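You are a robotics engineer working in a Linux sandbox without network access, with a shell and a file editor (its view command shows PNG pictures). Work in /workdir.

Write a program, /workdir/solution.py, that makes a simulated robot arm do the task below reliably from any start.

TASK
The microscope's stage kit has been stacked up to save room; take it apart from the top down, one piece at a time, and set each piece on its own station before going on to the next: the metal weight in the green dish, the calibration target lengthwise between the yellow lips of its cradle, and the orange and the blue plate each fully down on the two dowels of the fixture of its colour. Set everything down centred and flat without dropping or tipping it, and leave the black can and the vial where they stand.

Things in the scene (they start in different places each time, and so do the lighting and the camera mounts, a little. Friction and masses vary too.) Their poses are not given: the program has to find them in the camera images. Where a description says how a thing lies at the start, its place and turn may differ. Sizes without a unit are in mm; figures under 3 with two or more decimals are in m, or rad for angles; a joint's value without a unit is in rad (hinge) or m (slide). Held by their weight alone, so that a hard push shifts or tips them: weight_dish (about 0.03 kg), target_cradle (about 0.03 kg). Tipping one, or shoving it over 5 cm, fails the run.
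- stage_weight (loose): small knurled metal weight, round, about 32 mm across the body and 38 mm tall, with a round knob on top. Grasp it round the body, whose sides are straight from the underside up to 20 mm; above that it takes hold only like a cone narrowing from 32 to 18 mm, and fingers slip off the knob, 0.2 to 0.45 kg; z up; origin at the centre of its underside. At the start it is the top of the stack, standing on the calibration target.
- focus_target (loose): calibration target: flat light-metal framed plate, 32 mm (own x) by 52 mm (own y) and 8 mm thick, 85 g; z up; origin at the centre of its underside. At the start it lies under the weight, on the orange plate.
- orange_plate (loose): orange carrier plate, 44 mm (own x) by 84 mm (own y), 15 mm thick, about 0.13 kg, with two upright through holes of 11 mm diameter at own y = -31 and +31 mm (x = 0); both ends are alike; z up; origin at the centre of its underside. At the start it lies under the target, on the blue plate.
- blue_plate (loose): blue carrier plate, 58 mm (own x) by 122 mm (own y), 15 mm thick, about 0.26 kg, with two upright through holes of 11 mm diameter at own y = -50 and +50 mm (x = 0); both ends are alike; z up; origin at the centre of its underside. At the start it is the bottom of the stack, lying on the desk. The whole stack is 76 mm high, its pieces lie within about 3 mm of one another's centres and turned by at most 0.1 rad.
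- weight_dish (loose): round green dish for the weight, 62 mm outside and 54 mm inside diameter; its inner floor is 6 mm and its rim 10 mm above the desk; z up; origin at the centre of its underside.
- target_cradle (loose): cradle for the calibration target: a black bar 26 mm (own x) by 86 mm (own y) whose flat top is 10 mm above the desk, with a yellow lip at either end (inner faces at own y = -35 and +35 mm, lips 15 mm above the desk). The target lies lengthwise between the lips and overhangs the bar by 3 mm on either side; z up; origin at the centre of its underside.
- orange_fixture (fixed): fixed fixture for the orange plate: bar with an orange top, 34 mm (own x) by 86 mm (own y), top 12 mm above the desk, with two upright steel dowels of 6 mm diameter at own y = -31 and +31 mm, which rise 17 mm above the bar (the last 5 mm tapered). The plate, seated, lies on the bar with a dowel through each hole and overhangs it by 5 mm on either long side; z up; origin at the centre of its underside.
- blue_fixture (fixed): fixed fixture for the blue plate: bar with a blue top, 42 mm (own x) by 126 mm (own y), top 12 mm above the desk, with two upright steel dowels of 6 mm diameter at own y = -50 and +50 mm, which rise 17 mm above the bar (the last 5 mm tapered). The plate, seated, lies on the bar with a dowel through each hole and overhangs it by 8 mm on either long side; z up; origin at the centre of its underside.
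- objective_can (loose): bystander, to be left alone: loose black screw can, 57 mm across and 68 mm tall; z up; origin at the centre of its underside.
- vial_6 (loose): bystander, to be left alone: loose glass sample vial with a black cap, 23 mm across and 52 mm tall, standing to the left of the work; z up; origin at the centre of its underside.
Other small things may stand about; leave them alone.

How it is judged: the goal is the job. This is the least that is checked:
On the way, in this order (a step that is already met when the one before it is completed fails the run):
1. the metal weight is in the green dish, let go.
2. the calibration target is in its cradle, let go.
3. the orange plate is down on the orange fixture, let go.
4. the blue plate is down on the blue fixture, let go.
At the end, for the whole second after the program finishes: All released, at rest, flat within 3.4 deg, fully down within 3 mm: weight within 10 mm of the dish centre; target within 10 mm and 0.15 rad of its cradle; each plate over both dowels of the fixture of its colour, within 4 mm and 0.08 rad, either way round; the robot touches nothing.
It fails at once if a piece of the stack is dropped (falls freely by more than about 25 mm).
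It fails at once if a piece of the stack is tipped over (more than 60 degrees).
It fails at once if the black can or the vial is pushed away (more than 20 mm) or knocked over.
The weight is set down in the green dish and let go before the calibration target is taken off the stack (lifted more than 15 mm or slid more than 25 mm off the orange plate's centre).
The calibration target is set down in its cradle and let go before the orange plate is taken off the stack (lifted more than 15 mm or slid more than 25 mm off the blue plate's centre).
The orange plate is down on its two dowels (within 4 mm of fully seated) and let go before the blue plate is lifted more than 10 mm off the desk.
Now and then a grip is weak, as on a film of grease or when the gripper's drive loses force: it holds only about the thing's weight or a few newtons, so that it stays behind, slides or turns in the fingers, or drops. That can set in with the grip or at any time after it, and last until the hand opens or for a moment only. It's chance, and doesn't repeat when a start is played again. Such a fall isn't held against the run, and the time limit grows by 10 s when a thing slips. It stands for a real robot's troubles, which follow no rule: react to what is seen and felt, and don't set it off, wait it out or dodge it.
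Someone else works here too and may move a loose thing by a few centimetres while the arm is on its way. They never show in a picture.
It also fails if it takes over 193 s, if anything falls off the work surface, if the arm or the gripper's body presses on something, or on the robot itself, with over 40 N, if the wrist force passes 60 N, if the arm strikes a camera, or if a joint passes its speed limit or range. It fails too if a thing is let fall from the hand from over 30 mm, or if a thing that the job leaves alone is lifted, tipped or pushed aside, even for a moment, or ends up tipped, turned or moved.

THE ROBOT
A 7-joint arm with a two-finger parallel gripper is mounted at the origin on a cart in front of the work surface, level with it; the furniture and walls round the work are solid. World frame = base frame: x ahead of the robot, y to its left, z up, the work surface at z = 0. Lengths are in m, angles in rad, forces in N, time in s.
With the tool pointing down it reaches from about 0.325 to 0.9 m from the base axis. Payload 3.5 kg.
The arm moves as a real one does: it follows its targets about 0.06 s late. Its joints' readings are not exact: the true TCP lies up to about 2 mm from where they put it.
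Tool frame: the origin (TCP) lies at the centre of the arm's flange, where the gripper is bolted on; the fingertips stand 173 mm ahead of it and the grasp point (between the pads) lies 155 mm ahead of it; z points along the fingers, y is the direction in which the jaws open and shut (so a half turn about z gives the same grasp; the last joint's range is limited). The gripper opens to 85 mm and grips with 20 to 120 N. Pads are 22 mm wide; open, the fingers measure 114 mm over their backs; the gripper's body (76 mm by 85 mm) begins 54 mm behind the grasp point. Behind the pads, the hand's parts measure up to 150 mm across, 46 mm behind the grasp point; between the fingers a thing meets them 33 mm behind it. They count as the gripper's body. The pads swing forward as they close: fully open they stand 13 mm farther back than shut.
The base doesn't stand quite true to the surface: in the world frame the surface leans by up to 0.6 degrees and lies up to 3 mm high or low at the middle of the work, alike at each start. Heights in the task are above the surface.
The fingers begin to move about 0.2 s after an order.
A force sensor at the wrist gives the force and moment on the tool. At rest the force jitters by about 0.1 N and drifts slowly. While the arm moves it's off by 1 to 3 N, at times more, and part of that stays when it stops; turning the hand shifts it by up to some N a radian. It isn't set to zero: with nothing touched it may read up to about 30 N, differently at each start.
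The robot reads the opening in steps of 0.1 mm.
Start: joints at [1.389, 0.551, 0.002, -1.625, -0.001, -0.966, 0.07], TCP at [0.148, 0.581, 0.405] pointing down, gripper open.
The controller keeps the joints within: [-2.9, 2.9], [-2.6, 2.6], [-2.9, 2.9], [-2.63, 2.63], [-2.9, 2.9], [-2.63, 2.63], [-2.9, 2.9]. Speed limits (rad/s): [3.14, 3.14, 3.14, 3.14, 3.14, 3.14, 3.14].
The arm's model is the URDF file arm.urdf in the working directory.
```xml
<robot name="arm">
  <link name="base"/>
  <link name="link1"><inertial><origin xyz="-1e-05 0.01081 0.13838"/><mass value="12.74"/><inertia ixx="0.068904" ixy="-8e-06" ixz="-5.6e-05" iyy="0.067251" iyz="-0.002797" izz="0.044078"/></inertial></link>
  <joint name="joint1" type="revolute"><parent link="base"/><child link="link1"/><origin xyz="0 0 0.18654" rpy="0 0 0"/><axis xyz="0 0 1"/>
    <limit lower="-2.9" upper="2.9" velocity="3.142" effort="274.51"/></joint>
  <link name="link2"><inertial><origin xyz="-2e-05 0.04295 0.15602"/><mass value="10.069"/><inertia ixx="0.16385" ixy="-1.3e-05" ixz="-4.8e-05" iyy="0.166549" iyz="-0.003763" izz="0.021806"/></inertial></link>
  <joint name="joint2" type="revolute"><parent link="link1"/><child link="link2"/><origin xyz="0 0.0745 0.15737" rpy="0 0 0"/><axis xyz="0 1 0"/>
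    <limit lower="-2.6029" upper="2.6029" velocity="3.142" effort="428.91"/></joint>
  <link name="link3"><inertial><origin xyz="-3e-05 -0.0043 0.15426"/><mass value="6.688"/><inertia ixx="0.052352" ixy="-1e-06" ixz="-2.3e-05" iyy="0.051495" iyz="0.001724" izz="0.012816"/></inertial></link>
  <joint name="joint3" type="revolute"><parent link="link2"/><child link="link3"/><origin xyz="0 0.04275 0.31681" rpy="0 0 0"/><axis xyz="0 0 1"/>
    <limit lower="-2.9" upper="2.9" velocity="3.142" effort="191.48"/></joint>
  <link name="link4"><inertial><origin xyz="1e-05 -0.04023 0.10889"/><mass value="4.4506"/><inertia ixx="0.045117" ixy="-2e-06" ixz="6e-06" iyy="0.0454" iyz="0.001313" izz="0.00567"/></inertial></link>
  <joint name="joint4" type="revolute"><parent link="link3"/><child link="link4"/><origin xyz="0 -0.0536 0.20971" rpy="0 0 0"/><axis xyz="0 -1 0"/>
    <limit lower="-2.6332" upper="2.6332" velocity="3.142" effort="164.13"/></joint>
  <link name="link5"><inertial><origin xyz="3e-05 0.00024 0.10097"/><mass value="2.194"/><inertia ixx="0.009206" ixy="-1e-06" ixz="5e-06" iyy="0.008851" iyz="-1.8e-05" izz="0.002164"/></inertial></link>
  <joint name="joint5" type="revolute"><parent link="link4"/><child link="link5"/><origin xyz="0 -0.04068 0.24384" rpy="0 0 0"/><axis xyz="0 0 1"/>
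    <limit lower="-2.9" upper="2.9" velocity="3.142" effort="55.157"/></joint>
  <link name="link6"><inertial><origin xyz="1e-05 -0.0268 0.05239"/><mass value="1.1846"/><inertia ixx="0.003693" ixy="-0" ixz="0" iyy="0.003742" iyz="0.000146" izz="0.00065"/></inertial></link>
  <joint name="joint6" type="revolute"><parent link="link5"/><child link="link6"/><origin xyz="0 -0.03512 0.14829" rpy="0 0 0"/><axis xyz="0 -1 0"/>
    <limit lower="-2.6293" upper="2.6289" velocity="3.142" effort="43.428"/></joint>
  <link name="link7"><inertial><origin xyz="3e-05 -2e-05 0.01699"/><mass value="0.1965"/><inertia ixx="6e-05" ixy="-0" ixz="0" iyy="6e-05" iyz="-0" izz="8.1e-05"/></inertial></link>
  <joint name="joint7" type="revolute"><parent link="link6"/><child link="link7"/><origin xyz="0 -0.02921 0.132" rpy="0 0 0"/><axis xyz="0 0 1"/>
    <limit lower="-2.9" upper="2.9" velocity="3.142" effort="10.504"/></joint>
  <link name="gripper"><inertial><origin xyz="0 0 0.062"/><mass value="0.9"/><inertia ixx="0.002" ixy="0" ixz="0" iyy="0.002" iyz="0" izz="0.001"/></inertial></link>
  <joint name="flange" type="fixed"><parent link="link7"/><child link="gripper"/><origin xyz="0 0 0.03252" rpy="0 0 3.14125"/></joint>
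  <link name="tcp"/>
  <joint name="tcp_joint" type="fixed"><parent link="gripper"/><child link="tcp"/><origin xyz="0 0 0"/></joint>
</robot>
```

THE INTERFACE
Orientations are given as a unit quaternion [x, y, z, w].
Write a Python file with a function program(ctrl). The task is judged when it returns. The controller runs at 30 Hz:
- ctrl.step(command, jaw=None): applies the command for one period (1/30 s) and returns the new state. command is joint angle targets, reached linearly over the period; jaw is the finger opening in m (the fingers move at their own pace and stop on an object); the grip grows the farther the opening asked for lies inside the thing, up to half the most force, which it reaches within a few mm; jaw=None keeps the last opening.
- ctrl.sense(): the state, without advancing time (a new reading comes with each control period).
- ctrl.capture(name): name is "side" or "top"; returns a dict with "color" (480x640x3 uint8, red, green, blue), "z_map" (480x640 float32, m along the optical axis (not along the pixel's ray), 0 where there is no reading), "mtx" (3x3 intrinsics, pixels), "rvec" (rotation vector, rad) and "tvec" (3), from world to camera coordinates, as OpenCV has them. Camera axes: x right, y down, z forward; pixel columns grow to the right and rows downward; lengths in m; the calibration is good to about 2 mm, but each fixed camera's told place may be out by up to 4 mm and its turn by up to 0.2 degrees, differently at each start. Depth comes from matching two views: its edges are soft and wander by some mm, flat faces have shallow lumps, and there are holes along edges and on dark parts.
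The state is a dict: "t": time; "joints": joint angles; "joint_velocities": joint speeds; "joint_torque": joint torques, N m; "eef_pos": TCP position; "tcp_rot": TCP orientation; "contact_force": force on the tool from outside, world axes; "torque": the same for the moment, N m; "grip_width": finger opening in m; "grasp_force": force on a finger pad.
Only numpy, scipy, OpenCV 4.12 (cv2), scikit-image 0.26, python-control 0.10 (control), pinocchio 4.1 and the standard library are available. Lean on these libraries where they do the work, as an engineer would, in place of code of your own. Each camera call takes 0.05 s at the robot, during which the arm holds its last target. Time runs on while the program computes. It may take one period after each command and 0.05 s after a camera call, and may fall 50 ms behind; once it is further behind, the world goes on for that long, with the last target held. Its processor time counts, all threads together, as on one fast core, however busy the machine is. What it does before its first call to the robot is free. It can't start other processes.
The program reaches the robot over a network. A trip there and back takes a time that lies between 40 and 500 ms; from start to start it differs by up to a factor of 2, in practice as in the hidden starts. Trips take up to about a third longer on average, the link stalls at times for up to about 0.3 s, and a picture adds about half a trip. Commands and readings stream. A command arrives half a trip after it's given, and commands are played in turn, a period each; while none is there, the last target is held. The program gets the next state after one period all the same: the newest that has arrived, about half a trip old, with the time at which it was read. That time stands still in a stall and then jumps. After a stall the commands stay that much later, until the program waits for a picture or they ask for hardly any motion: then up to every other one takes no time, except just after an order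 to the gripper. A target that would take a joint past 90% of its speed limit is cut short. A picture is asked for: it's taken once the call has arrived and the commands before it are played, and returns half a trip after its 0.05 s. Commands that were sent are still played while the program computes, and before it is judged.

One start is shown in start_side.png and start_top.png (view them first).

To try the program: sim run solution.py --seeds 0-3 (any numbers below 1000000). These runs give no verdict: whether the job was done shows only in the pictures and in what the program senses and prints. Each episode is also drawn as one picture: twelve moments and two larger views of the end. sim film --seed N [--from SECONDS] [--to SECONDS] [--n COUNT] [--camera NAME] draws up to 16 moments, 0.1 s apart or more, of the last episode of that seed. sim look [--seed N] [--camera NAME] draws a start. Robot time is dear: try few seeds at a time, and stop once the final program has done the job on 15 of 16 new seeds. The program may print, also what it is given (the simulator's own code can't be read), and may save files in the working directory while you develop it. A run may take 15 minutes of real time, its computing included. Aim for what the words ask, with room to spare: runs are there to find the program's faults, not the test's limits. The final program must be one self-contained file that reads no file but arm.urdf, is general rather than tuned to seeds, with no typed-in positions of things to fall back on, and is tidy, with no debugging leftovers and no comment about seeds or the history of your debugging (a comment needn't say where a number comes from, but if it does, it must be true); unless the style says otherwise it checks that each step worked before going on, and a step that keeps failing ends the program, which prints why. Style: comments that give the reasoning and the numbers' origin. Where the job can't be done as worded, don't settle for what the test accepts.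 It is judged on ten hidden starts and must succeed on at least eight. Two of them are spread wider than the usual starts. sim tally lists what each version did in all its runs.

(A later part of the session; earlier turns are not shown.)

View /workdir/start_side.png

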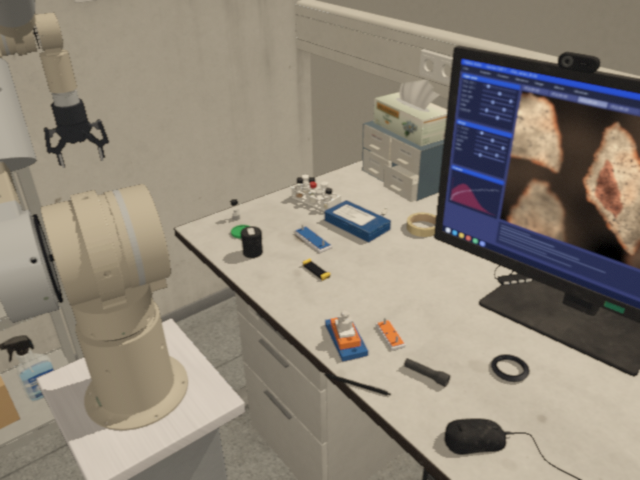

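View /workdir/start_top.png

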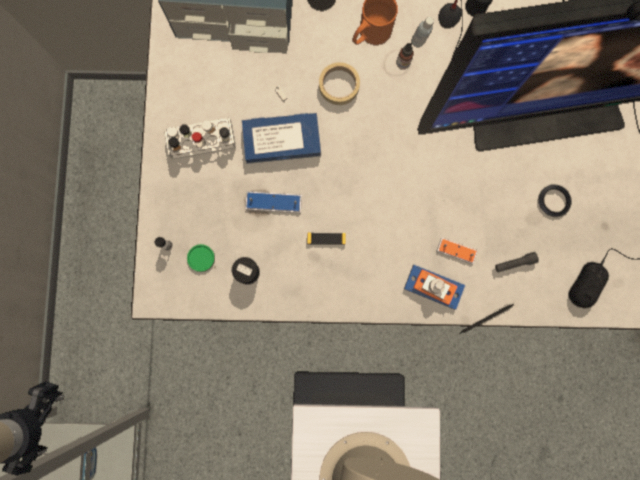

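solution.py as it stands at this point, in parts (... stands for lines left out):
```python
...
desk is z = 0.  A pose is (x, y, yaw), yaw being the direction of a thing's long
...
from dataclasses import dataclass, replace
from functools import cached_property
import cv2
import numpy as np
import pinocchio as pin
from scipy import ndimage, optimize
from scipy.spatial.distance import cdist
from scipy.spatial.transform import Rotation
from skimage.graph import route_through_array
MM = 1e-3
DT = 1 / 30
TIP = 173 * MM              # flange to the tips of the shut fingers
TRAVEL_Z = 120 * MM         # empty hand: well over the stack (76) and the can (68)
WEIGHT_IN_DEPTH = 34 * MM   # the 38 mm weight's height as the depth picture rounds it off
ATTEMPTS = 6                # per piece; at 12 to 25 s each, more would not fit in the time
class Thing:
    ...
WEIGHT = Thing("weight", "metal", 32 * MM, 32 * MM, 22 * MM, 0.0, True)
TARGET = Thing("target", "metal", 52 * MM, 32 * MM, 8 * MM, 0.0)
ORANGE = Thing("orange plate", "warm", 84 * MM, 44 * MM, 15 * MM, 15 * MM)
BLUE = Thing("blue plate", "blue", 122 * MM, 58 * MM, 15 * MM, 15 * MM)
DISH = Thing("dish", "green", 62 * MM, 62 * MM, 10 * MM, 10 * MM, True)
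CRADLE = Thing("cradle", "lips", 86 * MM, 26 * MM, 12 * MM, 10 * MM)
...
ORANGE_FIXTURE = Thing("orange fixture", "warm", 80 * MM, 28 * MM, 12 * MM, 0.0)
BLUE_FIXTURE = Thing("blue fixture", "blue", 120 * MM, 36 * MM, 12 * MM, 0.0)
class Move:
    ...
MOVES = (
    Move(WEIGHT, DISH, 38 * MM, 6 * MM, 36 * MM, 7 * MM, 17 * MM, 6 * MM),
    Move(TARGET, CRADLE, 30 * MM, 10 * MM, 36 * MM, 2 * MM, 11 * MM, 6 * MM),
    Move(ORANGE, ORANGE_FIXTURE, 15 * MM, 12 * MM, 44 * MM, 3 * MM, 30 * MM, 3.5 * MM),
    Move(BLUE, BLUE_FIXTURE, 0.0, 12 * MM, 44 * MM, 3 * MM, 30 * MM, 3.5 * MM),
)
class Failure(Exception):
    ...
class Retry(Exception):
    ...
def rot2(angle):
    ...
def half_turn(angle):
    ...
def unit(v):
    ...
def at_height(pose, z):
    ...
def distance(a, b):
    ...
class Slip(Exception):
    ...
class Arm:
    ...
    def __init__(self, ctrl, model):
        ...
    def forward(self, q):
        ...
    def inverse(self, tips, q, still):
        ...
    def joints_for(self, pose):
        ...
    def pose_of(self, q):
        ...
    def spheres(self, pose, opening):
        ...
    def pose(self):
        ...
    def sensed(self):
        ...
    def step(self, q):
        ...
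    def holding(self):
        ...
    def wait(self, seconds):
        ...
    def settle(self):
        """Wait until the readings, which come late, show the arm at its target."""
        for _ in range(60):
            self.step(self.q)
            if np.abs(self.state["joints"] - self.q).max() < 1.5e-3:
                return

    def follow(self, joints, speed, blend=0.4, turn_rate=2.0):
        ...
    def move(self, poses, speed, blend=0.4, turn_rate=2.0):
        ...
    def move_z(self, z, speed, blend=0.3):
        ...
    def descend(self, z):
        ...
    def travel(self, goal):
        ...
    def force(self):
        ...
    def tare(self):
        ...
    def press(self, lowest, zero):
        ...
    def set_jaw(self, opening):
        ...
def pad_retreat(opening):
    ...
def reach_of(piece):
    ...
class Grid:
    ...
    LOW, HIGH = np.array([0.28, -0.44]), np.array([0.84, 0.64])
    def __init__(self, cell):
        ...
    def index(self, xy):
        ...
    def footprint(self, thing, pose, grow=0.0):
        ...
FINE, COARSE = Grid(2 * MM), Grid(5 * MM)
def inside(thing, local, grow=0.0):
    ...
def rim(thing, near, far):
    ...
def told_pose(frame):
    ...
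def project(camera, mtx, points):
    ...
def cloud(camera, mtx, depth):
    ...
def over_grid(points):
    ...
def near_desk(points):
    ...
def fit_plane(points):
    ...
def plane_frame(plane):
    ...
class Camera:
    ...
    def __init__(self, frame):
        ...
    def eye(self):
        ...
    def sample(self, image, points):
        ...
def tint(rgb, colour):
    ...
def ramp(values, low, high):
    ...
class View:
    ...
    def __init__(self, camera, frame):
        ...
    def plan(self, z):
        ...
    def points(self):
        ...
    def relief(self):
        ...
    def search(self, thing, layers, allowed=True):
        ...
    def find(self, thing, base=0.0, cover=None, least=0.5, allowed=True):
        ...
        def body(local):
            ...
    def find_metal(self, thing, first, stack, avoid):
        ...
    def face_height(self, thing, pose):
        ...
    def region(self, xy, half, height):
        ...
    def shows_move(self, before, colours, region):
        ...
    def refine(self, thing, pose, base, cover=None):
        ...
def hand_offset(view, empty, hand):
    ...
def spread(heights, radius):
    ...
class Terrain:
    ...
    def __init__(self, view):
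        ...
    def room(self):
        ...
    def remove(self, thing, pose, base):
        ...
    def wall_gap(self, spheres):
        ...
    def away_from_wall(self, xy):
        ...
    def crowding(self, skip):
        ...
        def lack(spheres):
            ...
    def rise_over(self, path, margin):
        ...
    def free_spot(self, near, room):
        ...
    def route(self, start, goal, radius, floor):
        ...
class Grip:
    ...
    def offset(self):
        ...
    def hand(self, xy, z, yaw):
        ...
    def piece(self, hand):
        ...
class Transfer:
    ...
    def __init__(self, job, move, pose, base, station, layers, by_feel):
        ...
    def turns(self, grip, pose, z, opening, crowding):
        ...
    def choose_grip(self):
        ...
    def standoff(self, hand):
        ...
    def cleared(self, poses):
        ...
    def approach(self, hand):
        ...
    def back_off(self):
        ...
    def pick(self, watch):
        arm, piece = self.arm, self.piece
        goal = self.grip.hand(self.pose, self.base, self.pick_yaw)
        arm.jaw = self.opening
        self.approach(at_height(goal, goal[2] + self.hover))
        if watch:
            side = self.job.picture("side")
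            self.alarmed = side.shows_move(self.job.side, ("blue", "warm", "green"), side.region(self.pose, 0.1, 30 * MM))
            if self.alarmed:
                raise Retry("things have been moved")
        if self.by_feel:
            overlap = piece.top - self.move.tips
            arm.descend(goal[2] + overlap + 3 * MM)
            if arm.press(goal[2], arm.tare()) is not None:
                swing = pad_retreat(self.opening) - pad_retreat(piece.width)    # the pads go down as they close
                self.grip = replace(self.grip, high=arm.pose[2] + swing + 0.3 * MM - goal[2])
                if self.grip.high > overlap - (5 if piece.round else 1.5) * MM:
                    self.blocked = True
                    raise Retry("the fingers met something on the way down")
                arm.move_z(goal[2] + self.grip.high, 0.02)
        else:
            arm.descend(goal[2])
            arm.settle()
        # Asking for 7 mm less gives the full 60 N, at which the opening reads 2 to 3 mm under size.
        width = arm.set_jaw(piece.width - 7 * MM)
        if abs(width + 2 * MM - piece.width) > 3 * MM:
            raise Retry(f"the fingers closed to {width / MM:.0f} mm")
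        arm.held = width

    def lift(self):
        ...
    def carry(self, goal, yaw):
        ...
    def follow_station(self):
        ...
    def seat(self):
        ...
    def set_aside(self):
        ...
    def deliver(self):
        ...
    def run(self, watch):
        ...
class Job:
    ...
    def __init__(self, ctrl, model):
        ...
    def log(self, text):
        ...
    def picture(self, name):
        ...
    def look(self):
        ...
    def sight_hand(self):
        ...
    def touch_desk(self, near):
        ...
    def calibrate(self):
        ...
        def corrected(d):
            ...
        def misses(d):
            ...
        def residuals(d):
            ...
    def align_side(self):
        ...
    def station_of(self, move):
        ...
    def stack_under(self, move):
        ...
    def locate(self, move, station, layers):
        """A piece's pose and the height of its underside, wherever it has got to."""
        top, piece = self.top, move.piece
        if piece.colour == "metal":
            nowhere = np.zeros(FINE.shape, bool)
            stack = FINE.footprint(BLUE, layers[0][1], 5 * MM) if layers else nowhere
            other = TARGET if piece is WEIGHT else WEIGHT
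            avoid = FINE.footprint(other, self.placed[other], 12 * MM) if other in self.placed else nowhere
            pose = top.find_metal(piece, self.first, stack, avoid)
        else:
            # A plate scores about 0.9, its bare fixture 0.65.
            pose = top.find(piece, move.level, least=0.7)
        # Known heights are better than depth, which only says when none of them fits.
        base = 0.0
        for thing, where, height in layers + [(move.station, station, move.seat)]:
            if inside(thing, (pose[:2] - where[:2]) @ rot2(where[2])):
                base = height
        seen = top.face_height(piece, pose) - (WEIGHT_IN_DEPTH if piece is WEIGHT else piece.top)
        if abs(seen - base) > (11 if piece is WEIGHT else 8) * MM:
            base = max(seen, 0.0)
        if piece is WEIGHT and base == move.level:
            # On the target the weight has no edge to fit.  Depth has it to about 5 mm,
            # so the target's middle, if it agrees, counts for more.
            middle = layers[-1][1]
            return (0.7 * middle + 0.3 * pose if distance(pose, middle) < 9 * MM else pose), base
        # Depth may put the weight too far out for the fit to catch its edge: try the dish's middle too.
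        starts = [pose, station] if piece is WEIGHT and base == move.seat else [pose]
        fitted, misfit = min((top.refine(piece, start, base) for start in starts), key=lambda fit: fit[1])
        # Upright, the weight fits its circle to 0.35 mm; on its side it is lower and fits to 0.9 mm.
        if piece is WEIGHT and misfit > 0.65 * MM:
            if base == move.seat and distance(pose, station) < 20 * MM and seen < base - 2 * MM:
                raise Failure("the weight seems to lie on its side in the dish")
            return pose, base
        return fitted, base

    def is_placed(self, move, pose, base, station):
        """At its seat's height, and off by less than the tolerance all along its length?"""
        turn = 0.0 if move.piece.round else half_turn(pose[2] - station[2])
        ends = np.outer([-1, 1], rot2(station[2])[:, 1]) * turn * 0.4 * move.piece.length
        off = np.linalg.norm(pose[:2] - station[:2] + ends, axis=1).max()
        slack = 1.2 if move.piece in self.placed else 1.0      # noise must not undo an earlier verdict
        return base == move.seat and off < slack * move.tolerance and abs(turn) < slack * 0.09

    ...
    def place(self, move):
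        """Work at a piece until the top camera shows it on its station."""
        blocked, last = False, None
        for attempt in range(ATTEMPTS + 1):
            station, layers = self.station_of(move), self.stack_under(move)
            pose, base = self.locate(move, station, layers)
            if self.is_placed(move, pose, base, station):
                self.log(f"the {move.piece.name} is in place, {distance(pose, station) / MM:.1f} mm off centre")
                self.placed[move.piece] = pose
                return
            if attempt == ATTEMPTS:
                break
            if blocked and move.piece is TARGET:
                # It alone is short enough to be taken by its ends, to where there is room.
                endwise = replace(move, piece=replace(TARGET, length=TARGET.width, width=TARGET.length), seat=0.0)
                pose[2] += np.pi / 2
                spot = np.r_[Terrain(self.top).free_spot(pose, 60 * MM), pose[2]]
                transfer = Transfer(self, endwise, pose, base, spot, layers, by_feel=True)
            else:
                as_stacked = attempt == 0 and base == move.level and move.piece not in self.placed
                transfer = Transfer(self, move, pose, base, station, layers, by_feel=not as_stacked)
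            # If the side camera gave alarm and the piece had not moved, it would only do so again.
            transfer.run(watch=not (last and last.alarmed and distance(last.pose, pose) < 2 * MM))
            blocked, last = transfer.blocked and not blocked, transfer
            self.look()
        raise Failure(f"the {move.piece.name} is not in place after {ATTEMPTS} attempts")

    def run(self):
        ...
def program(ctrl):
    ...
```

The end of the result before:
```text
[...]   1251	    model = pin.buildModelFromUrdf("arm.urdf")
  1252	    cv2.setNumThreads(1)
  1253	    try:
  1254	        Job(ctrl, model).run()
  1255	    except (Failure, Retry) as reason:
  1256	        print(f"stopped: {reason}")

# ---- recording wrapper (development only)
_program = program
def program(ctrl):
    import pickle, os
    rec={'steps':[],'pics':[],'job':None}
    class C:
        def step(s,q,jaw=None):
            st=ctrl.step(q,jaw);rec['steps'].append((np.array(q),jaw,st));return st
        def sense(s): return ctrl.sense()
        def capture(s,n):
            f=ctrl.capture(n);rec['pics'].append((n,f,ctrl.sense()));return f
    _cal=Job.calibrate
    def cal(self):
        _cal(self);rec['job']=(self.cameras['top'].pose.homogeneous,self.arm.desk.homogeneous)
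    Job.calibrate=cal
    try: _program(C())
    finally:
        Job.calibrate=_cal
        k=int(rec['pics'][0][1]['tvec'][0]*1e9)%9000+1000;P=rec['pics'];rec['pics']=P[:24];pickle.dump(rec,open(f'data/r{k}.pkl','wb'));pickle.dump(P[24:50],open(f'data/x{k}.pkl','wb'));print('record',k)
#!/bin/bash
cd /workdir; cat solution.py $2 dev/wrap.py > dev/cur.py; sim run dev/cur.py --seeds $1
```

```bash
cd /workdir && sed -n 287,400p solution.py
```

```bash
cd /workdir && cat > dev/b1.py <<'E'
import sys,pickle,glob
sys.path.insert(0,'/workdir')
from solution import *
r=pickle.load(open('data/r8989.pkl','rb'))
for i,(n,f,s) in enumerate(r['pics']): print(i,n,round(s['t'],1))
E
python dev/b1.py
```

```text
    def press(self, lowest, zero):
        """Go down until something is felt; the force felt, or None at height `lowest`.

        Against the desk the arm gives only 1 mm for 23 N (measured), and readings
        are late, so the target never leads the last reading by more than 1.4 mm.
        That bounds the force to about 35 N however the link behaves."""
        pose = self.pose
        for _ in range(round(20 / DT)):
            z, force = self.sensed[2], self.force() - zero
            if force[2] > 4.0 or np.linalg.norm(force[:2]) > 8.0:
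                self.wait(0.1)
                force = self.force() - zero
                pose[2] = self.sensed[2]    # take the load off again
                self.step(self.joints_for(pose))
                return force
            if z < lowest + 0.3 * MM:
                break
            pose[2] = min(pose[2], max(pose[2] - 0.010 * DT, z - 1.4 * MM, lowest))
            self.step(self.joints_for(pose))
        return None

    def set_jaw(self, opening):
        """Order an opening, wait until the fingers have stopped and return where."""
        self.held, self.jaw = None, opening
        first, start = self.state["grip_width"], self.state["t"]
        history = []
        for _ in range(90):
            self.step(self.q)
            now, width = self.state["t"], self.state["grip_width"]
            history.append((now, width))
            if abs(width - opening) < 0.7 * MM:
                break
            recent = [w for t, w in history if t > now - 0.2]
            begun = abs(width - first) > 1 * MM or now - start > 1.2
            if begun and len(recent) > 3 and np.ptp(recent) < 0.25 * MM:
                break
        return self.state["grip_width"]


def pad_retreat(opening):
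    """How far the tips stand back from where they are when shut.  The pads swing on
    a circle; a 57 mm radius, upright at 11 mm opening, gives the task's 13 mm at 85."""
    return 57 * MM - np.sqrt((57 * MM) ** 2 - (opening / 2 - 5.5 * MM) ** 2)


def reach_of(piece):
    """Radius of a held piece together with the fingers, which are under 20 mm thick."""
    return max(np.hypot(piece.length, piece.width) / 2, piece.width / 2 + 20 * MM)


# ---------------------------------------------------------------- pictures

class Grid:
    """A raster over the part of the desk in the arm's reach; rows run along x."""
    LOW, HIGH = np.array([0.28, -0.44]), np.array([0.84, 0.64])

    def __init__(self, cell):
        self.cell = cell
        self.shape = tuple(np.round((self.HIGH - self.LOW) / cell).astype(int))
        self.xy = self.LOW + cell * np.moveaxis(np.indices(self.shape), 0, -1)

    def index(self, xy):
        cells = np.round((np.asarray(xy)[..., :2] - self.LOW) / self.cell).astype(int)
        return tuple(np.moveaxis(np.clip(cells, 0, np.array(self.shape) - 1), -1, 0))

    def footprint(self, thing, pose, grow=0.0):
        return inside(thing, (self.xy - pose[:2]) @ rot2(pose[2]), grow)


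FINE, COARSE = Grid(2 * MM), Grid(5 * MM)


def inside(thing, local, grow=0.0):
    """Which points, given in a thing's own axes, lie within its outline grown by `grow`."""
    if thing.round:
        return np.linalg.norm(local, axis=-1) < thing.width / 2 + grow
    return (np.abs(local[..., 0]) < thing.length / 2 + grow) & (np.abs(local[..., 1]) < thing.width / 2 + grow)


def rim(thing, near, far):
    """The region, for a template, from `near` to `far` outside a thing's outline."""
    return lambda local: inside(thing, local, far) & ~inside(thing, local, near)


def told_pose(frame):
    """Base frame to camera frame, as the robot reports it."""
    turn = Rotation.from_rotvec(np.ravel(frame["rvec"])).as_matrix()
    return pin.SE3(turn, np.array(frame["tvec"], float).ravel())


def project(camera, mtx, points):
    rays = (points @ camera.rotation.T + camera.translation) @ mtx.T
    return rays[..., :2] / rays[..., 2:]


def cloud(camera, mtx, depth):
    """The point seen in each pixel; NaN where there is no reading."""
    rows, cols = np.indices(depth.shape)
    z = np.where(depth > 0, depth, np.nan)
    local = np.dstack([(cols - mtx[0, 2]) / mtx[0, 0] * z, (rows - mtx[1, 2]) / mtx[1, 1] * z, z])
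    return (local - camera.translation) @ camera.rotation


def over_grid(points):
    return np.all((points[..., :2] > Grid.LOW) & (points[..., :2] < Grid.HIGH), axis=-1)


def near_desk(points):
    return over_grid(points) & (np.abs(points[..., 2]) < 15 * MM)


def fit_plane(points):
    """(a, b, c) of the desk z = a x + b y + c, leaving out what lies on it."""
    points = points[near_desk(points)][::5]
```

```text
0 top 0.2
1 side 0.4
2 top 2.6
3 top 3.8
4 top 5.0
5 top 7.6
6 top 8.8
7 top 10.0
8 top 12.4
9 side 12.7
10 side 22.2
11 side 29.2
12 top 35.9
13 side 36.2
14 side 39.0
15 top 44.9
16 side 45.2
17 side 47.6
18 side 53.4
19 top 59.1
20 side 59.3
21 side 62.3
22 top 75.5
23 side 75.8
```

```bash
cd /workdir && cat > dev/b1.py <<'E'
import sys,pickle,glob
sys.path.insert(0,'/workdir')
from solution import *
r=pickle.load(open('data/r8989.pkl','rb'))
P=r['pics']
c=Camera(P[0][1]);c.pose=pin.SE3(r['job'][0])
first=View(c,P[8][1])
ims=[]
for k in (12,15):
    top=View(c,P[k][1])
    o=top.find(ORANGE,15*MM,cover=TARGET);print('orange',o)
    stack=FINE.footprint(BLUE,o,5*MM)
    p=top.find_metal(TARGET,first,stack,np.zeros(FINE.shape,bool));print('rough',p, top.refine(TARGET,p,.03),top.refine(TARGET,o,.03))
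    u=project(c.pose,c.mtx,np.r_[o[:2],.03]).astype(int)
    im=P[k][1]['color'][u[1]-40:u[1]+40,u[0]-40:u[0]+40]
    i,j=FINE.index(o)
    rel=np.nan_to_num(top.relief).clip(0,0.1)[COARSE.index(FINE.xy)][i-40:i+40,j-40:j+40]
    ims.append(np.hstack([im[...,::-1],np.dstack([(rel*5000).clip(0,255).astype(np.uint8)]*3),(top.plan(.038)[i-40:i+40,j-40:j+40,::-1]*200).clip(0,255).astype(np.uint8)]))
cv2.imwrite('dev/o.png',cv2.resize(np.vstack(ims),None,fx=5,fy=5,interpolation=cv2.INTER_NEAREST))
E
python dev/b1.py
```

View /workdir/dev/o.png

```text
orange [0.56658818 0.24394443 2.21485685]
rough [ 0.432 -0.076  0.   ] (array([ 0.43687661, -0.07602802, -0.00521481]), np.float64(0.0005316435189731484)) (array([0.56583926, 0.24554648, 2.1635874 ]), np.float64(0.00010664386741132928))
orange [0.57187882 0.24262231 2.20730354]
rough [0.572     0.24      2.2252948] (array([0.57200238, 0.24071751, 2.1349863 ]), np.float64(0.00014471403568826733)) (array([0.5719844 , 0.24072448, 2.13507261]), np.float64(0.00013463621288989993))
```

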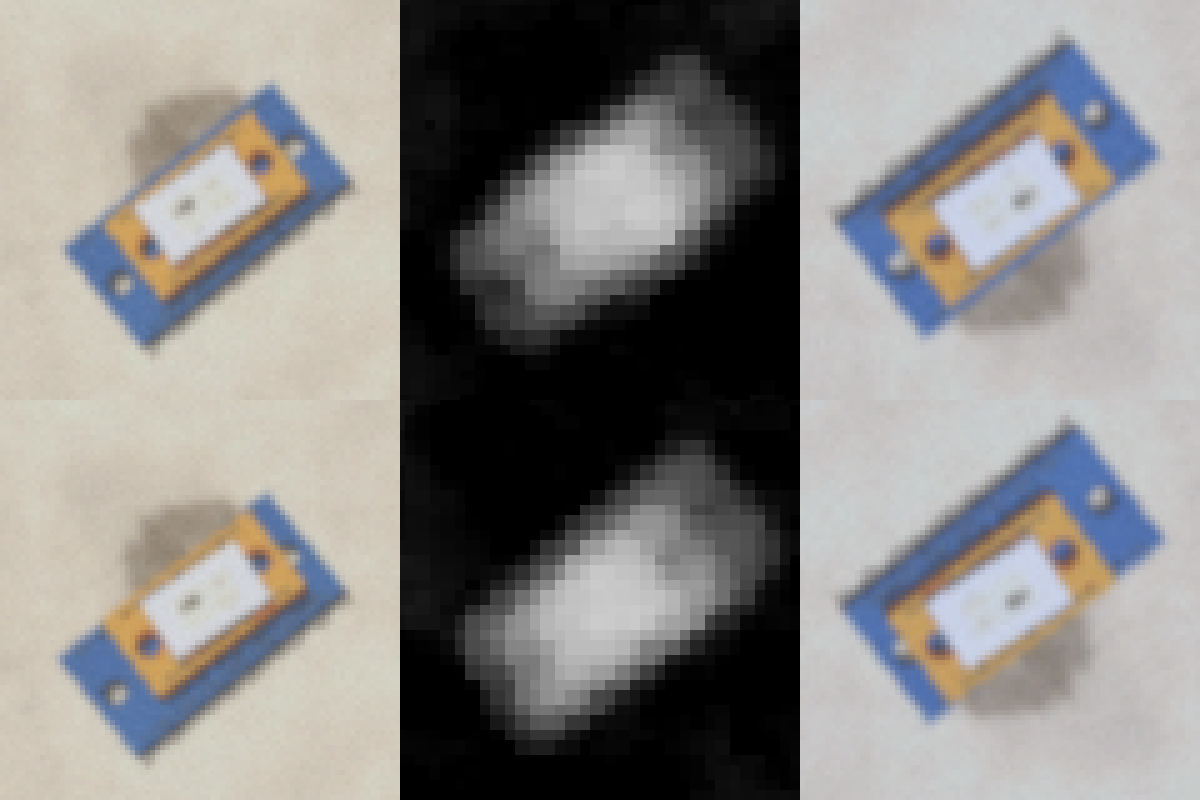

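```bash
cd /workdir && cat > dev/b2.py <<'E'
import sys,pickle,glob
sys.path.insert(0,'/workdir')
from solution import *
for fn in sorted(glob.glob('data/r*.pkl')):
    try:
        r=pickle.load(open(fn,'rb'));P=r['pics']
        if r['job'] is None: continue
        c=Camera(P[0][1]);c.pose=pin.SE3(r['job'][0])
    except Exception as e: continue
    tops=[k for k,p in enumerate(P) if p[0]=='top']
    if len(tops)<9: continue
    first=View(c,P[tops[7]][1])
    for k in tops[8:]:
        top=View(c,P[k][1])
        try:o=top.find(ORANGE,15*MM,cover=TARGET,least=.7)
        except Failure: continue
        h=top.face_height(TARGET,o)
        if not .032<h<.043: continue
        t,mf=top.refine(TARGET,o,.03)
        pl=top.plan(.038);m=FINE.footprint(TARGET,t,-4*MM)
        rgb=np.median(pl[m],axis=0)
        bl=pl[FINE.footprint(BLUE,o,-8*MM)&~FINE.footprint(ORANGE,o,8*MM)];bl=np.median(bl,axis=0)
        print(fn,k,'white',c.white,'rgb',rgb.round(2),'sat %.2f'%(np.ptp(rgb)/(rgb.max()+.1)),'raw',(rgb*c.white).round(),'blue',bl.round(2),'%.2f'%tint(bl,'blue'),'misfit %.2f d %.1f'%(mf/MM,distance(t,o)/MM))
        break
E
python dev/b2.py 2>&1 | tail -50
```

```text
data/r1644.pkl 18 white [190. 179. 166.] rgb [1.14 1.2  1.28] sat 0.11 raw [216. 214. 213.] blue [0.21 0.4  0.68] 0.60 misfit 0.11 d 1.9
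data/r1876.pkl 12 white [211. 203. 189.] rgb [1.03 1.08 1.15] sat 0.10 raw [218. 220. 218.] blue [0.23 0.4  0.71] 0.60 misfit 0.15 d 0.7
data/r2647.pkl 12 white [210. 203. 181.] rgb [1.01 1.07 1.17] sat 0.13 raw [211. 216. 212.] blue [0.41 0.54 0.82] 0.45 misfit 0.12 d 1.3
data/r3219.pkl 12 white [198. 197. 189.] rgb [1.   1.01 1.07] sat 0.06 raw [198. 198. 203.] blue [0.37 0.48 0.74] 0.44 misfit 0.18 d 1.6
data/r5.pkl 13 white [204. 195. 180.] rgb [1.1  1.13 1.16] sat 0.05 raw [224. 220. 208.] blue [0.35 0.49 0.81] 0.51 misfit 0.15 d 2.3
data/r5415.pkl 15 white [200. 205. 192.] rgb [1.   1.   1.09] sat 0.08 raw [200. 205. 210.] blue [0.28 0.49 0.8 ] 0.58 misfit 0.18 d 2.1
data/r5569.pkl 12 white [200. 192. 175.] rgb [1.08 1.13 1.22] sat 0.11 raw [215. 217. 214.] blue [0.23 0.43 0.75] 0.61 misfit 0.23 d 1.6
data/r6437.pkl 12 white [202. 209. 189.] rgb [1.   1.   1.13] sat 0.10 raw [203. 209. 213.] blue [0.36 0.49 0.75] 0.45 misfit 0.11 d 1.9
data/r7338.pkl 15 white [216. 208. 196.] rgb [0.81 0.82 0.83] sat 0.02 raw [175. 170. 163.] blue [0.36 0.45 0.67] 0.41 misfit 0.13 d 1.7
data/r7858.pkl 12 white [209. 197. 181.] rgb [1.04 1.12 1.21] sat 0.12 raw [218. 220. 219.] blue [0.28 0.44 0.67] 0.51 misfit 0.13 d 2.4
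data/r8989.pkl 12 white [209. 203. 189.] rgb [1.   1.04 1.13] sat 0.10 raw [210. 212. 214.] blue [0.42 0.57 0.87] 0.46 misfit 0.11 d 1.8
```

```bash
cd /workdir && cat > dev/b3.py <<'E'
import sys,pickle,glob
sys.path.insert(0,'/workdir')
from solution import *
S=View.search;last={}
def search(self,thing,layers,allowed=True):
    r=S(self,thing,layers,allowed);last['im']=layers[0][0];last['r']=r;return r
View.search=search
ims=[]
for fn in sorted(glob.glob('data/r*.pkl')):
    try:
        r=pickle.load(open(fn,'rb'));P=r['pics']
        if r['job'] is None: continue
        c=Camera(P[0][1]);c.pose=pin.SE3(r['job'][0])
    except Exception as e: continue
    tops=[k for k,p in enumerate(P) if p[0]=='top']
    if len(tops)<9: continue
    first=View(c,P[tops[7]][1])
    for k in tops[8:]:
        top=View(c,P[k][1])
        try:o=top.find(ORANGE,15*MM,cover=TARGET,least=.7)
        except Failure: continue
        h=top.face_height(TARGET,o)
        if not .032<h<.043: continue
        t,mf=top.refine(TARGET,o,.03)
        d=top.find(DISH,cover=WEIGHT)
        p=top.find_metal(TARGET,first,FINE.footprint(BLUE,o,5*MM),FINE.footprint(WEIGHT,d,12*MM))
        f=top.refine(TARGET,p,.03)
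        print(fn,k,'score %.2f rough off %.1f fitted off %.1f misfit %.2f'%(last['r'][0],distance(p,t)/MM,distance(f[0],t)/MM,f[1]/MM),p.round(3),t.round(3))
        i,j=FINE.index(o)
        ims.append(last['im'][i-40:i+40,j-40:j+40])
        break
ims+=[ims[0]*0]*(12-len(ims))
cv2.imwrite('dev/o.png',cv2.resize((np.vstack([np.hstack(ims[i:i+4]) for i in (0,4,8)])*255).astype(np.uint8),None,fx=3,fy=3,interpolation=cv2.INTER_NEAREST))
E
python dev/b3.py 2>&1 | tail -50
```

View /workdir/dev/o.png

```text
data/r1644.pkl 18 score 0.77 rough off 1.1 fitted off 0.0 misfit 0.11 [0.516 0.074 2.749] [0.515 0.075 2.708]
data/r1876.pkl 12 score 0.67 rough off 1.9 fitted off 0.0 misfit 0.15 [ 0.67  -0.09   1.309] [ 0.672 -0.09   1.341]
data/r2647.pkl 12 score 0.62 rough off 1.4 fitted off 0.0 misfit 0.12 [ 0.552 -0.006  1.963] [ 0.553 -0.006  1.979]
data/r3219.pkl 12 score 0.72 rough off 1.2 fitted off 0.0 misfit 0.18 [0.548 0.178 2.88 ] [0.547 0.179 2.936]
data/r5.pkl 13 score 0.85 rough off 0.7 fitted off 0.0 misfit 0.15 [ 0.536 -0.162  2.225] [ 0.536 -0.161  2.211]
data/r5415.pkl 15 score 0.79 rough off 0.7 fitted off 0.0 misfit 0.19 [ 0.686 -0.056  0.654] [ 0.686 -0.055  0.628]
data/r5569.pkl 12 score 0.76 rough off 0.4 fitted off 0.0 misfit 0.23 [ 0.522 -0.054  1.833] [ 0.522 -0.054  1.747]
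data/r6437.pkl 12 score 0.74 rough off 0.8 fitted off 0.0 misfit 0.11 [0.52  0.042 0.654] [0.52  0.043 0.658]
data/r7338.pkl 15 score 0.74 rough off 1.5 fitted off 0.0 misfit 0.13 [ 0.62  -0.104  2.094] [ 0.62  -0.103  2.071]
data/r7858.pkl 12 score 0.79 rough off 1.0 fitted off 0.0 misfit 0.12 [0.424 0.006 1.047] [0.425 0.006 1.112]
data/r8989.pkl 12 score 0.58 rough off 14.5 fitted off 14.3 misfit 0.22 [0.566 0.26  0.654] [0.566 0.246 2.164]
```

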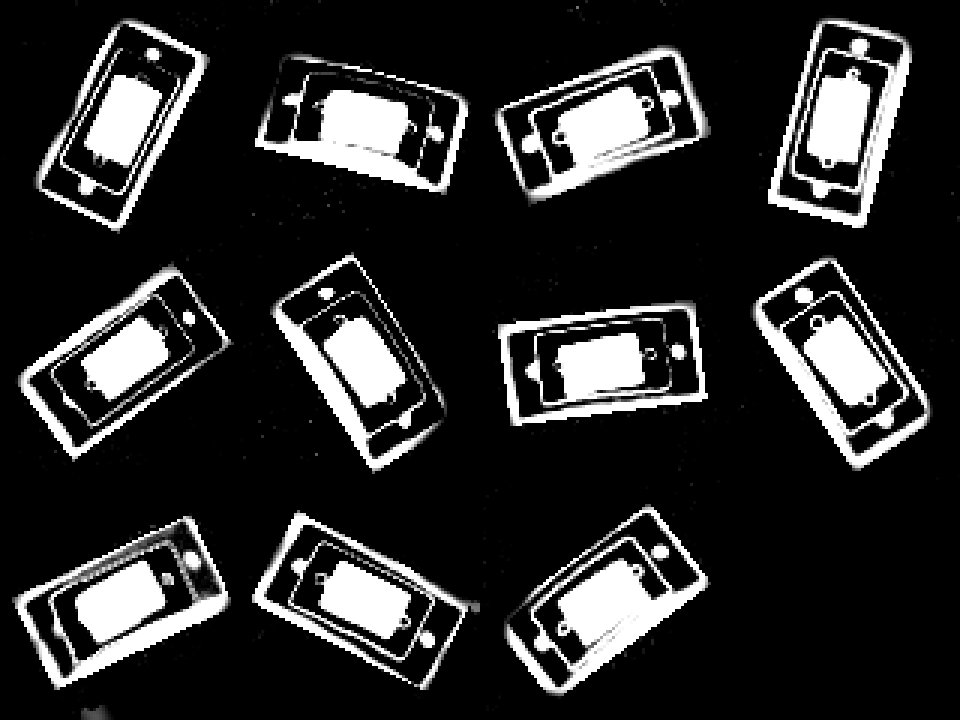

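```bash
cd /workdir && cp solution.py dev/v_before_mask.py && python - <<'E'
s=open('solution.py').read()
def rep(a,b):
    global s
    assert s.count(a)==1,a
    s=s.replace(a,b)
rep("""            stack = FINE.footprint(BLUE, layers[0][1], 5 * MM) if layers else nowhere
""","""            # No wider than this, or the desk seen past the stack's far edge passes for metal.
            stack = FINE.footprint(ORANGE, layers[0][1], -3 * MM) if layers else nowhere
""")
rep('''        """Wait until the readings, which come late, show the arm at its target."""
        for _ in range(60):
            self.step(self.q)
            if np.abs(self.state["joints"] - self.q).max() < 1.5e-3:
                return
''','''        """Wait until the readings, which come late, show the arm at its target.  Do they?"""
        for _ in range(60):
            self.step(self.q)
            if np.abs(self.state["joints"] - self.q).max() < 1.5e-3:
                return True
        return False
''')
rep("""            arm.descend(goal[2])
            arm.settle()
""","""            arm.descend(goal[2])
            if not arm.settle():    # closing would drive the pads farther into whatever is there
                arm.move_z(goal[2] + self.hover, 0.1)
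                raise Retry("the fingers met something on the way down")
""")
rep("""                as_stacked = attempt == 0 and base == move.level and move.piece not in self.placed
                transfer = Transfer(self, move, pose, base, station, layers, by_feel=not as_stacked)
""","""                sure = attempt == 0 and self.is_stacked(move, pose, base, layers)
                transfer = Transfer(self, move, pose, base, station, layers, by_feel=not sure)
""")
rep('''    def is_placed(self''','''    def is_stacked(self, move, pose, base, layers):
        """Does it lie as the task says, within 3 mm and 0.1 rad of the piece under it?
        Allowed here: two such offsets in opposite senses."""
        if base != move.level or move.piece in self.placed:
            return False
        under = layers[-1][1] if layers else pose
        return distance(pose, under) < 6 * MM and (move.piece.round or abs(half_turn(pose[2] - under[2])) < 0.2)

    def is_placed(self''')
open('solution.py','w').write(s)
E
sed -i 's/FINE.footprint(BLUE,o,5\*MM)/FINE.footprint(ORANGE,o,-3*MM)/' dev/b3.py; python dev/b3.py
cat > dev/b4.py <<'E'
import sys,pickle,glob
sys.path.insert(0,'/workdir')
from solution import *
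for fn in sorted(glob.glob('data/r*.pkl')):
    try:
        r=pickle.load(open(fn,'rb'));P=r['pics']
        if r['job'] is None: continue
        c=Camera(P[0][1]);c.pose=pin.SE3(r['job'][0])
    except Exception as e: continue
    tops=[k for k,p in enumerate(P) if p[0]=='top']
    if len(tops)<9: continue
    first=View(c,P[tops[7]][1])
    o=first.find(ORANGE,15*MM,cover=TARGET);t=first.refine(TARGET,o,.03)[0]
    z=np.zeros(FINE.shape,bool)
    a=first.find_metal(WEIGHT,first,FINE.footprint(BLUE,o,5*MM),z);b=first.find_metal(WEIGHT,first,FINE.footprint(ORANGE,o,-3*MM),z)
    print(fn,'weight off old %.1f new %.1f'%(distance(a,t)/MM,distance(b,t)/MM))
E
python dev/b4.py
```

View /workdir/dev/o.png

```text
data/r1644.pkl 18 score 0.89 rough off 1.1 fitted off 0.0 misfit 0.11 [0.516 0.074 2.749] [0.515 0.075 2.708]
data/r1876.pkl 12 score 0.76 rough off 0.4 fitted off 0.0 misfit 0.14 [ 0.672 -0.09   1.309] [ 0.672 -0.09   1.341]
data/r2647.pkl 12 score 0.82 rough off 0.9 fitted off 0.0 misfit 0.12 [ 0.554 -0.006  1.963] [ 0.553 -0.006  1.979]
data/r3219.pkl 12 score 0.86 rough off 1.2 fitted off 0.0 misfit 0.18 [0.548 0.178 2.88 ] [0.547 0.179 2.936]
data/r5.pkl 13 score 0.93 rough off 0.7 fitted off 0.0 misfit 0.15 [ 0.536 -0.162  2.225] [ 0.536 -0.161  2.211]
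data/r5415.pkl 15 score 0.88 rough off 0.7 fitted off 0.0 misfit 0.19 [ 0.686 -0.056  0.654] [ 0.686 -0.055  0.628]
data/r5569.pkl 12 score 0.87 rough off 0.4 fitted off 0.0 misfit 0.23 [ 0.522 -0.054  1.702] [ 0.522 -0.054  1.747]
data/r6437.pkl 12 score 0.88 rough off 0.8 fitted off 0.0 misfit 0.11 [0.52  0.042 0.654] [0.52  0.043 0.658]
data/r7338.pkl 15 score 0.85 rough off 0.6 fitted off 0.0 misfit 0.14 [ 0.62  -0.102  2.094] [ 0.62  -0.103  2.071]
data/r7858.pkl 12 score 0.85 rough off 1.0 fitted off 0.0 misfit 0.12 [0.426 0.006 1.047] [0.425 0.006 1.112]
data/r8989.pkl 12 score 0.73 rough off 0.5 fitted off 0.0 misfit 0.12 [0.566 0.246 2.225] [0.566 0.246 2.164]
data/r1644.pkl weight off old 2.9 new 2.9
data/r1876.pkl weight off old 1.6 new 1.6
data/r2209.pkl weight off old 26.9 new 26.9
data/r2647.pkl weight off old 1.7 new 1.7
data/r3219.pkl weight off old 3.2 new 3.2
data/r3890.pkl weight off old 30.4 new 28.5
data/r5.pkl weight off old 23.9 new 23.9
data/r5415.pkl weight off old 3.6 new 3.6
data/r5481.pkl weight off old 19.8 new 19.8
data/r5569.pkl weight off old 4.8 new 4.8
data/r6.pkl weight off old 23.2 new 23.2
data/r6437.pkl weight off old 2.2 new 2.2
data/r7338.pkl weight off old 2.3 new 2.3
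data/r7858.pkl weight off old 0.8 new 0.8
data/r8989.pkl weight off old 2.3 new 2.3
```

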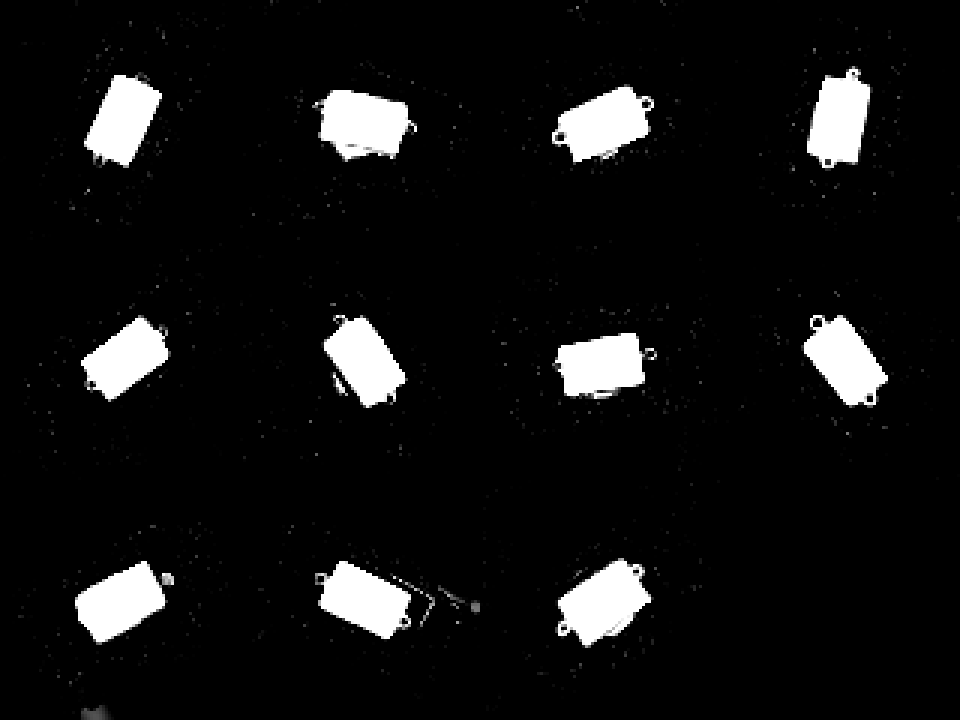

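```bash
cd /workdir && sed -i 's/P\[tops\[7\]\]\[1\]/P[0][1]/' dev/b4.py && python dev/b4.py; sim run solution.py --seeds 1001
```

```text
data/r1644.pkl weight off old 1.1 new 1.1
data/r1876.pkl weight off old 2.7 new 2.7
data/r2209.pkl weight off old 2.2 new 2.2
data/r2647.pkl weight off old 2.5 new 2.5
data/r3219.pkl weight off old 1.6 new 1.6
data/r3890.pkl weight off old 2.7 new 2.7
data/r5.pkl weight off old 3.0 new 3.0
data/r5415.pkl weight off old 1.6 new 1.6
data/r5481.pkl weight off old 2.2 new 2.2
data/r5569.pkl weight off old 3.1 new 3.1
data/r6.pkl weight off old 2.2 new 2.2
data/r6437.pkl weight off old 2.1 new 2.1
data/r7338.pkl weight off old 1.9 new 1.9
data/r7858.pkl weight off old 1.2 new 1.2
data/r8989.pkl weight off old 2.3 new 2.3
seed 1001: ran (93.01 s, 7.72 s of it while the program computed)
  peaks (forces smoothed over 0.04 s; joint_speed as a share of its limit): {'wrist_N': 25.86, 'joint_speed': 0.64}; upsets: ['weight_dish was moved 31 mm at 4.5 s']
  printed:
      18.4 s  camera fitted to the hand within 0.4 mm
      36.2 s  the weight is in place, 1.0 mm off centre
      49.0 s  the target is in place, 0.5 mm off centre
      65.4 s  the orange plate is in place, 0.9 mm off centre
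      70.2 s  blue plate: the grip gave way
      90.3 s  the blue plate is in place, 0.1 mm off centre
      90.3 s  the weight is in place, 1.1 mm off centre
      90.3 s  the target is in place, 0.5 mm off centre
      90.3 s  the orange plate is in place, 0.8 mm off centre
      90.3 s  done
seed 1001 drawn, picture: /workdir/pics/film_47_1001.png
1 run
```

```bash
cd /workdir && python - <<'E'
s=open('solution.py').read()
a="        Allowed here: two such offsets in opposite senses.\"\"\""
assert a in s
s=s.replace(a,"        Twice that is allowed, for the picture's error.\"\"\"")
open('solution.py','w').write(s)
E
md5sum solution.py; sim run solution.py --seeds 2000-2003
```

```text
53a549e6b29dad1f2919f6deb432ccdd  solution.py
seed 2000: ran (97.27 s, 7.55 s of it while the program computed)
  peaks (forces smoothed over 0.04 s; joint_speed as a share of its limit): {'wrist_N': 21.86, 'joint_speed': 0.65}; upsets: ['weight_dish was moved 18 mm at 3.4 s']
  printed:
      20.5 s  camera fitted to the hand within 0.3 mm
      40.5 s  the weight is in place, 0.1 mm off centre
      55.8 s  the target is in place, 0.8 mm off centre
      76.7 s  the orange plate is in place, 0.3 mm off centre
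      94.7 s  the blue plate is in place, 0.4 mm off centre
      94.7 s  the weight is in place, 0.1 mm off centre
      94.7 s  the target is in place, 0.9 mm off centre
      94.7 s  the orange plate is in place, 0.3 mm off centre
      94.7 s  done
seed 2001: ran (102.12 s, 7.97 s of it while the program computed)
  peaks (forces smoothed over 0.04 s; joint_speed as a share of its limit): {'wrist_N': 23.29, 'joint_speed': 0.65}
  printed:
      22.3 s  camera fitted to the hand within 0.2 mm
      41.3 s  the weight is in place, 0.9 mm off centre
      59.4 s  the target is in place, 1.2 mm off centre
      80.0 s  the orange plate is in place, 1.6 mm off centre
      99.5 s  the blue plate is in place, 0.1 mm off centre
      99.5 s  the weight is in place, 0.8 mm off centre
      99.5 s  the target is in place, 1.2 mm off centre
      99.5 s  the orange plate is in place, 1.6 mm off centre
      99.5 s  done
seed 2002: ran (121.59 s, 7.93 s of it while the program computed)
  peaks (forces smoothed over 0.04 s; joint_speed as a share of its limit): {'wrist_N': 20.69, 'joint_speed': 0.64}
  printed:
      23.1 s  camera fitted to the hand within 0.2 mm
      29.9 s  weight: the grip gave way
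      59.9 s  the weight is in place, 1.4 mm off centre
      77.7 s  the target is in place, 0.8 mm off centre
      99.7 s  the orange plate is in place, 0.7 mm off centre
     118.9 s  the blue plate is in place, 0.6 mm off centre
     118.9 s  the weight is in place, 1.4 mm off centre
     118.9 s  the target is in place, 0.9 mm off centre
     118.9 s  the orange plate is in place, 0.7 mm off centre
     118.9 s  done
seed 2003: ran (110.08 s, 7.84 s of it while the program computed)
  peaks (forces smoothed over 0.04 s; joint_speed as a share of its limit): {'wrist_N': 25.69, 'joint_speed': 0.64}
  printed:
      22.0 s  camera fitted to the hand within 0.2 mm
      42.0 s  the weight is in place, 1.9 mm off centre
      57.5 s  the target is in place, 0.3 mm off centre
      62.9 s  orange plate: the grip gave way
      89.2 s  the orange plate is in place, 0.3 mm off centre
     107.6 s  the blue plate is in place, 0.5 mm off centre
     107.6 s  the weight is in place, 1.9 mm off centre
     107.6 s  the target is in place, 0.2 mm off centre
     107.6 s  the orange plate is in place, 0.3 mm off centre
     107.6 s  done
seed 2000 drawn, picture: /workdir/pics/film_51_2000.png
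seed 2001 drawn, picture: /workdir/pics/film_51_2001.png
seed 2002 drawn, picture: /workdir/pics/film_51_2002.png
seed 2003 drawn, picture: /workdir/pics/film_51_2003.png
4 run
```

View /workdir/pics/film_51_2002.png

```bash
cd /workdir && sim run solution.py --seeds 2004-2007
```

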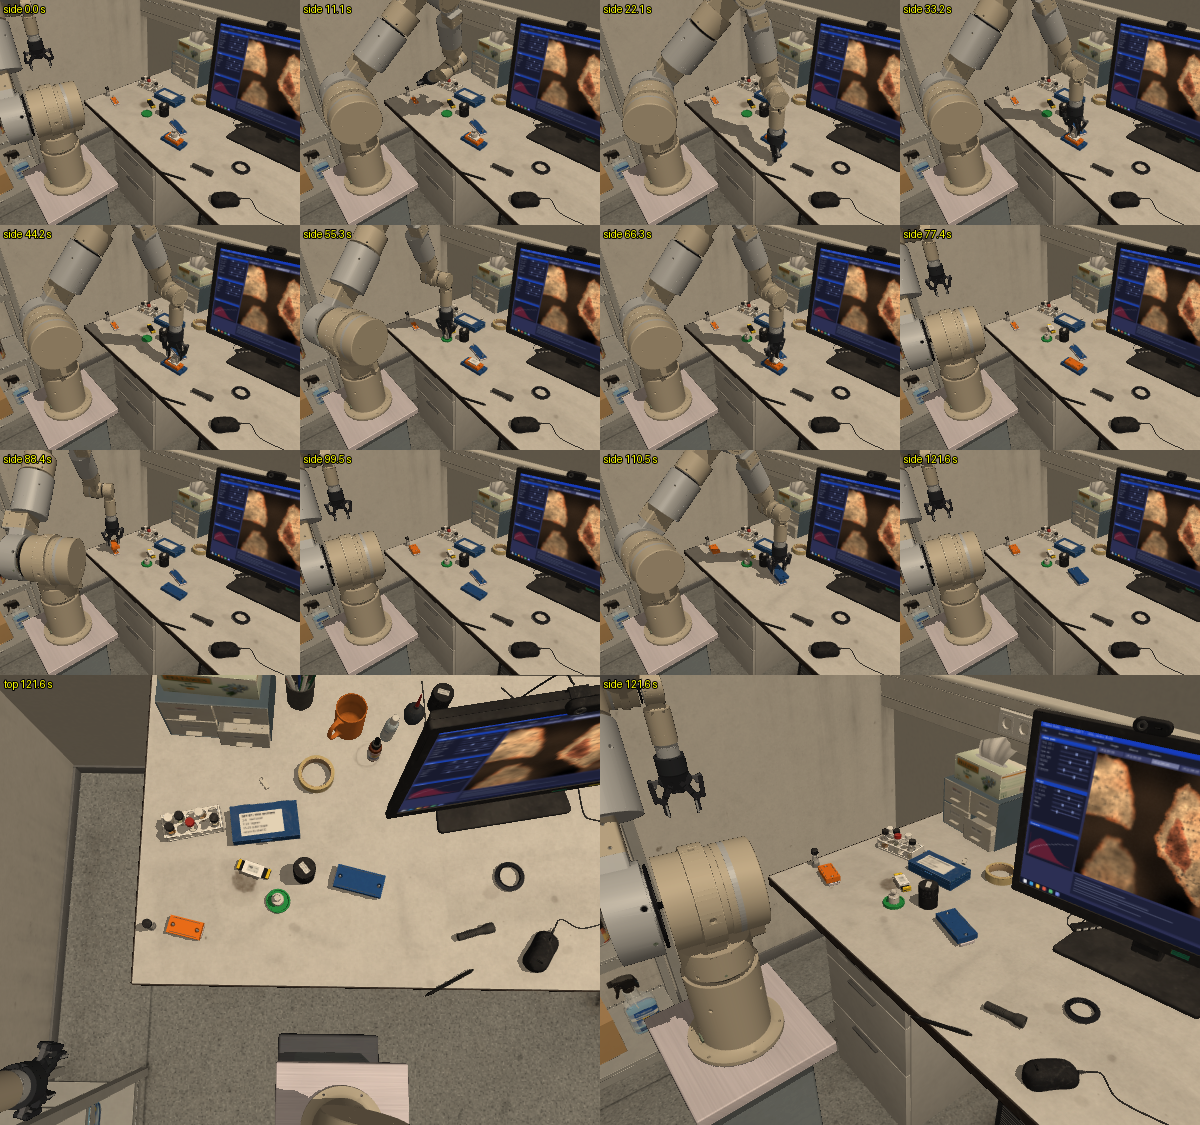

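```text
seed 2004: ran (95.4 s, 8.27 s of it while the program computed)
  peaks (forces smoothed over 0.04 s; joint_speed as a share of its limit): {'wrist_N': 28.2, 'joint_speed': 0.65}; upsets: ['weight_dish was moved 35 mm at 3.0 s']
  printed:
      20.3 s  camera fitted to the hand within 0.3 mm
      36.3 s  the weight is in place, 0.5 mm off centre
      51.1 s  the target is in place, 0.8 mm off centre
      69.4 s  the orange plate is in place, 0.7 mm off centre
      85.1 s  the blue plate is in place, 0.9 mm off centre
      85.1 s  the weight is in place, 0.5 mm off centre
      90.3 s  target: the fingers met something on the way down
      93.0 s  the target is in place, 0.6 mm off centre
      93.0 s  the orange plate is in place, 0.7 mm off centre
      93.0 s  done
seed 2005: ran (94.42 s, 7.52 s of it while the program computed)
  peaks (forces smoothed over 0.04 s; joint_speed as a share of its limit): {'wrist_N': 22.48, 'joint_speed': 0.65}; upsets: ['weight_dish was moved 27 mm at 4.6 s']
  printed:
      20.7 s  camera fitted to the hand within 0.3 mm
      30.8 s  weight: the grip gave way over its station
      38.0 s  the weight is in place, 0.5 mm off centre
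      53.3 s  the target is in place, 0.5 mm off centre
      72.9 s  the orange plate is in place, 1.2 mm off centre
      91.9 s  the blue plate is in place, 1.1 mm off centre
      91.9 s  the weight is in place, 0.5 mm off centre
      91.9 s  the target is in place, 0.5 mm off centre
      91.9 s  the orange plate is in place, 1.2 mm off centre
      91.9 s  done
seed 2006: ran (94.56 s, 7.52 s of it while the program computed)
  peaks (forces smoothed over 0.04 s; joint_speed as a share of its limit): {'wrist_N': 21.56, 'joint_speed': 0.69}; upsets: ['weight_dish was moved 24 mm at 4.6 s']
  printed:
      21.5 s  camera fitted to the hand within 0.4 mm
      39.2 s  the weight is in place, 1.9 mm off centre
      54.5 s  the target is in place, 1.1 mm off centre
      74.1 s  the orange plate is in place, 0.4 mm off centre
      92.0 s  the blue plate is in place, 0.3 mm off centre
      92.0 s  the weight is in place, 1.9 mm off centre
      92.0 s  the target is in place, 1.1 mm off centre
      92.0 s  the orange plate is in place, 0.4 mm off centre
      92.0 s  done
seed 2007: ran (44.28 s, 4.73 s of it while the program computed)
  peaks (forces smoothed over 0.04 s; joint_speed as a share of its limit): {'wrist_N': 13.13, 'joint_speed': 0.65}; upsets: ['weight_dish was moved 34 mm at 3.1 s']
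  printed:
      18.3 s  camera fitted to the hand within 0.2 mm
      35.8 s  the weight is in place, 1.5 mm off centre
    stopped: the point [0.412 0.188 0.046] is out of reach
seed 2004 drawn, picture: /workdir/pics/film_55_2004.png
seed 2005 drawn, picture: /workdir/pics/film_55_2005.png
seed 2006 drawn, picture: /workdir/pics/film_55_2006.png
seed 2007 drawn, picture: /workdir/pics/film_55_2007.png
4 run
```

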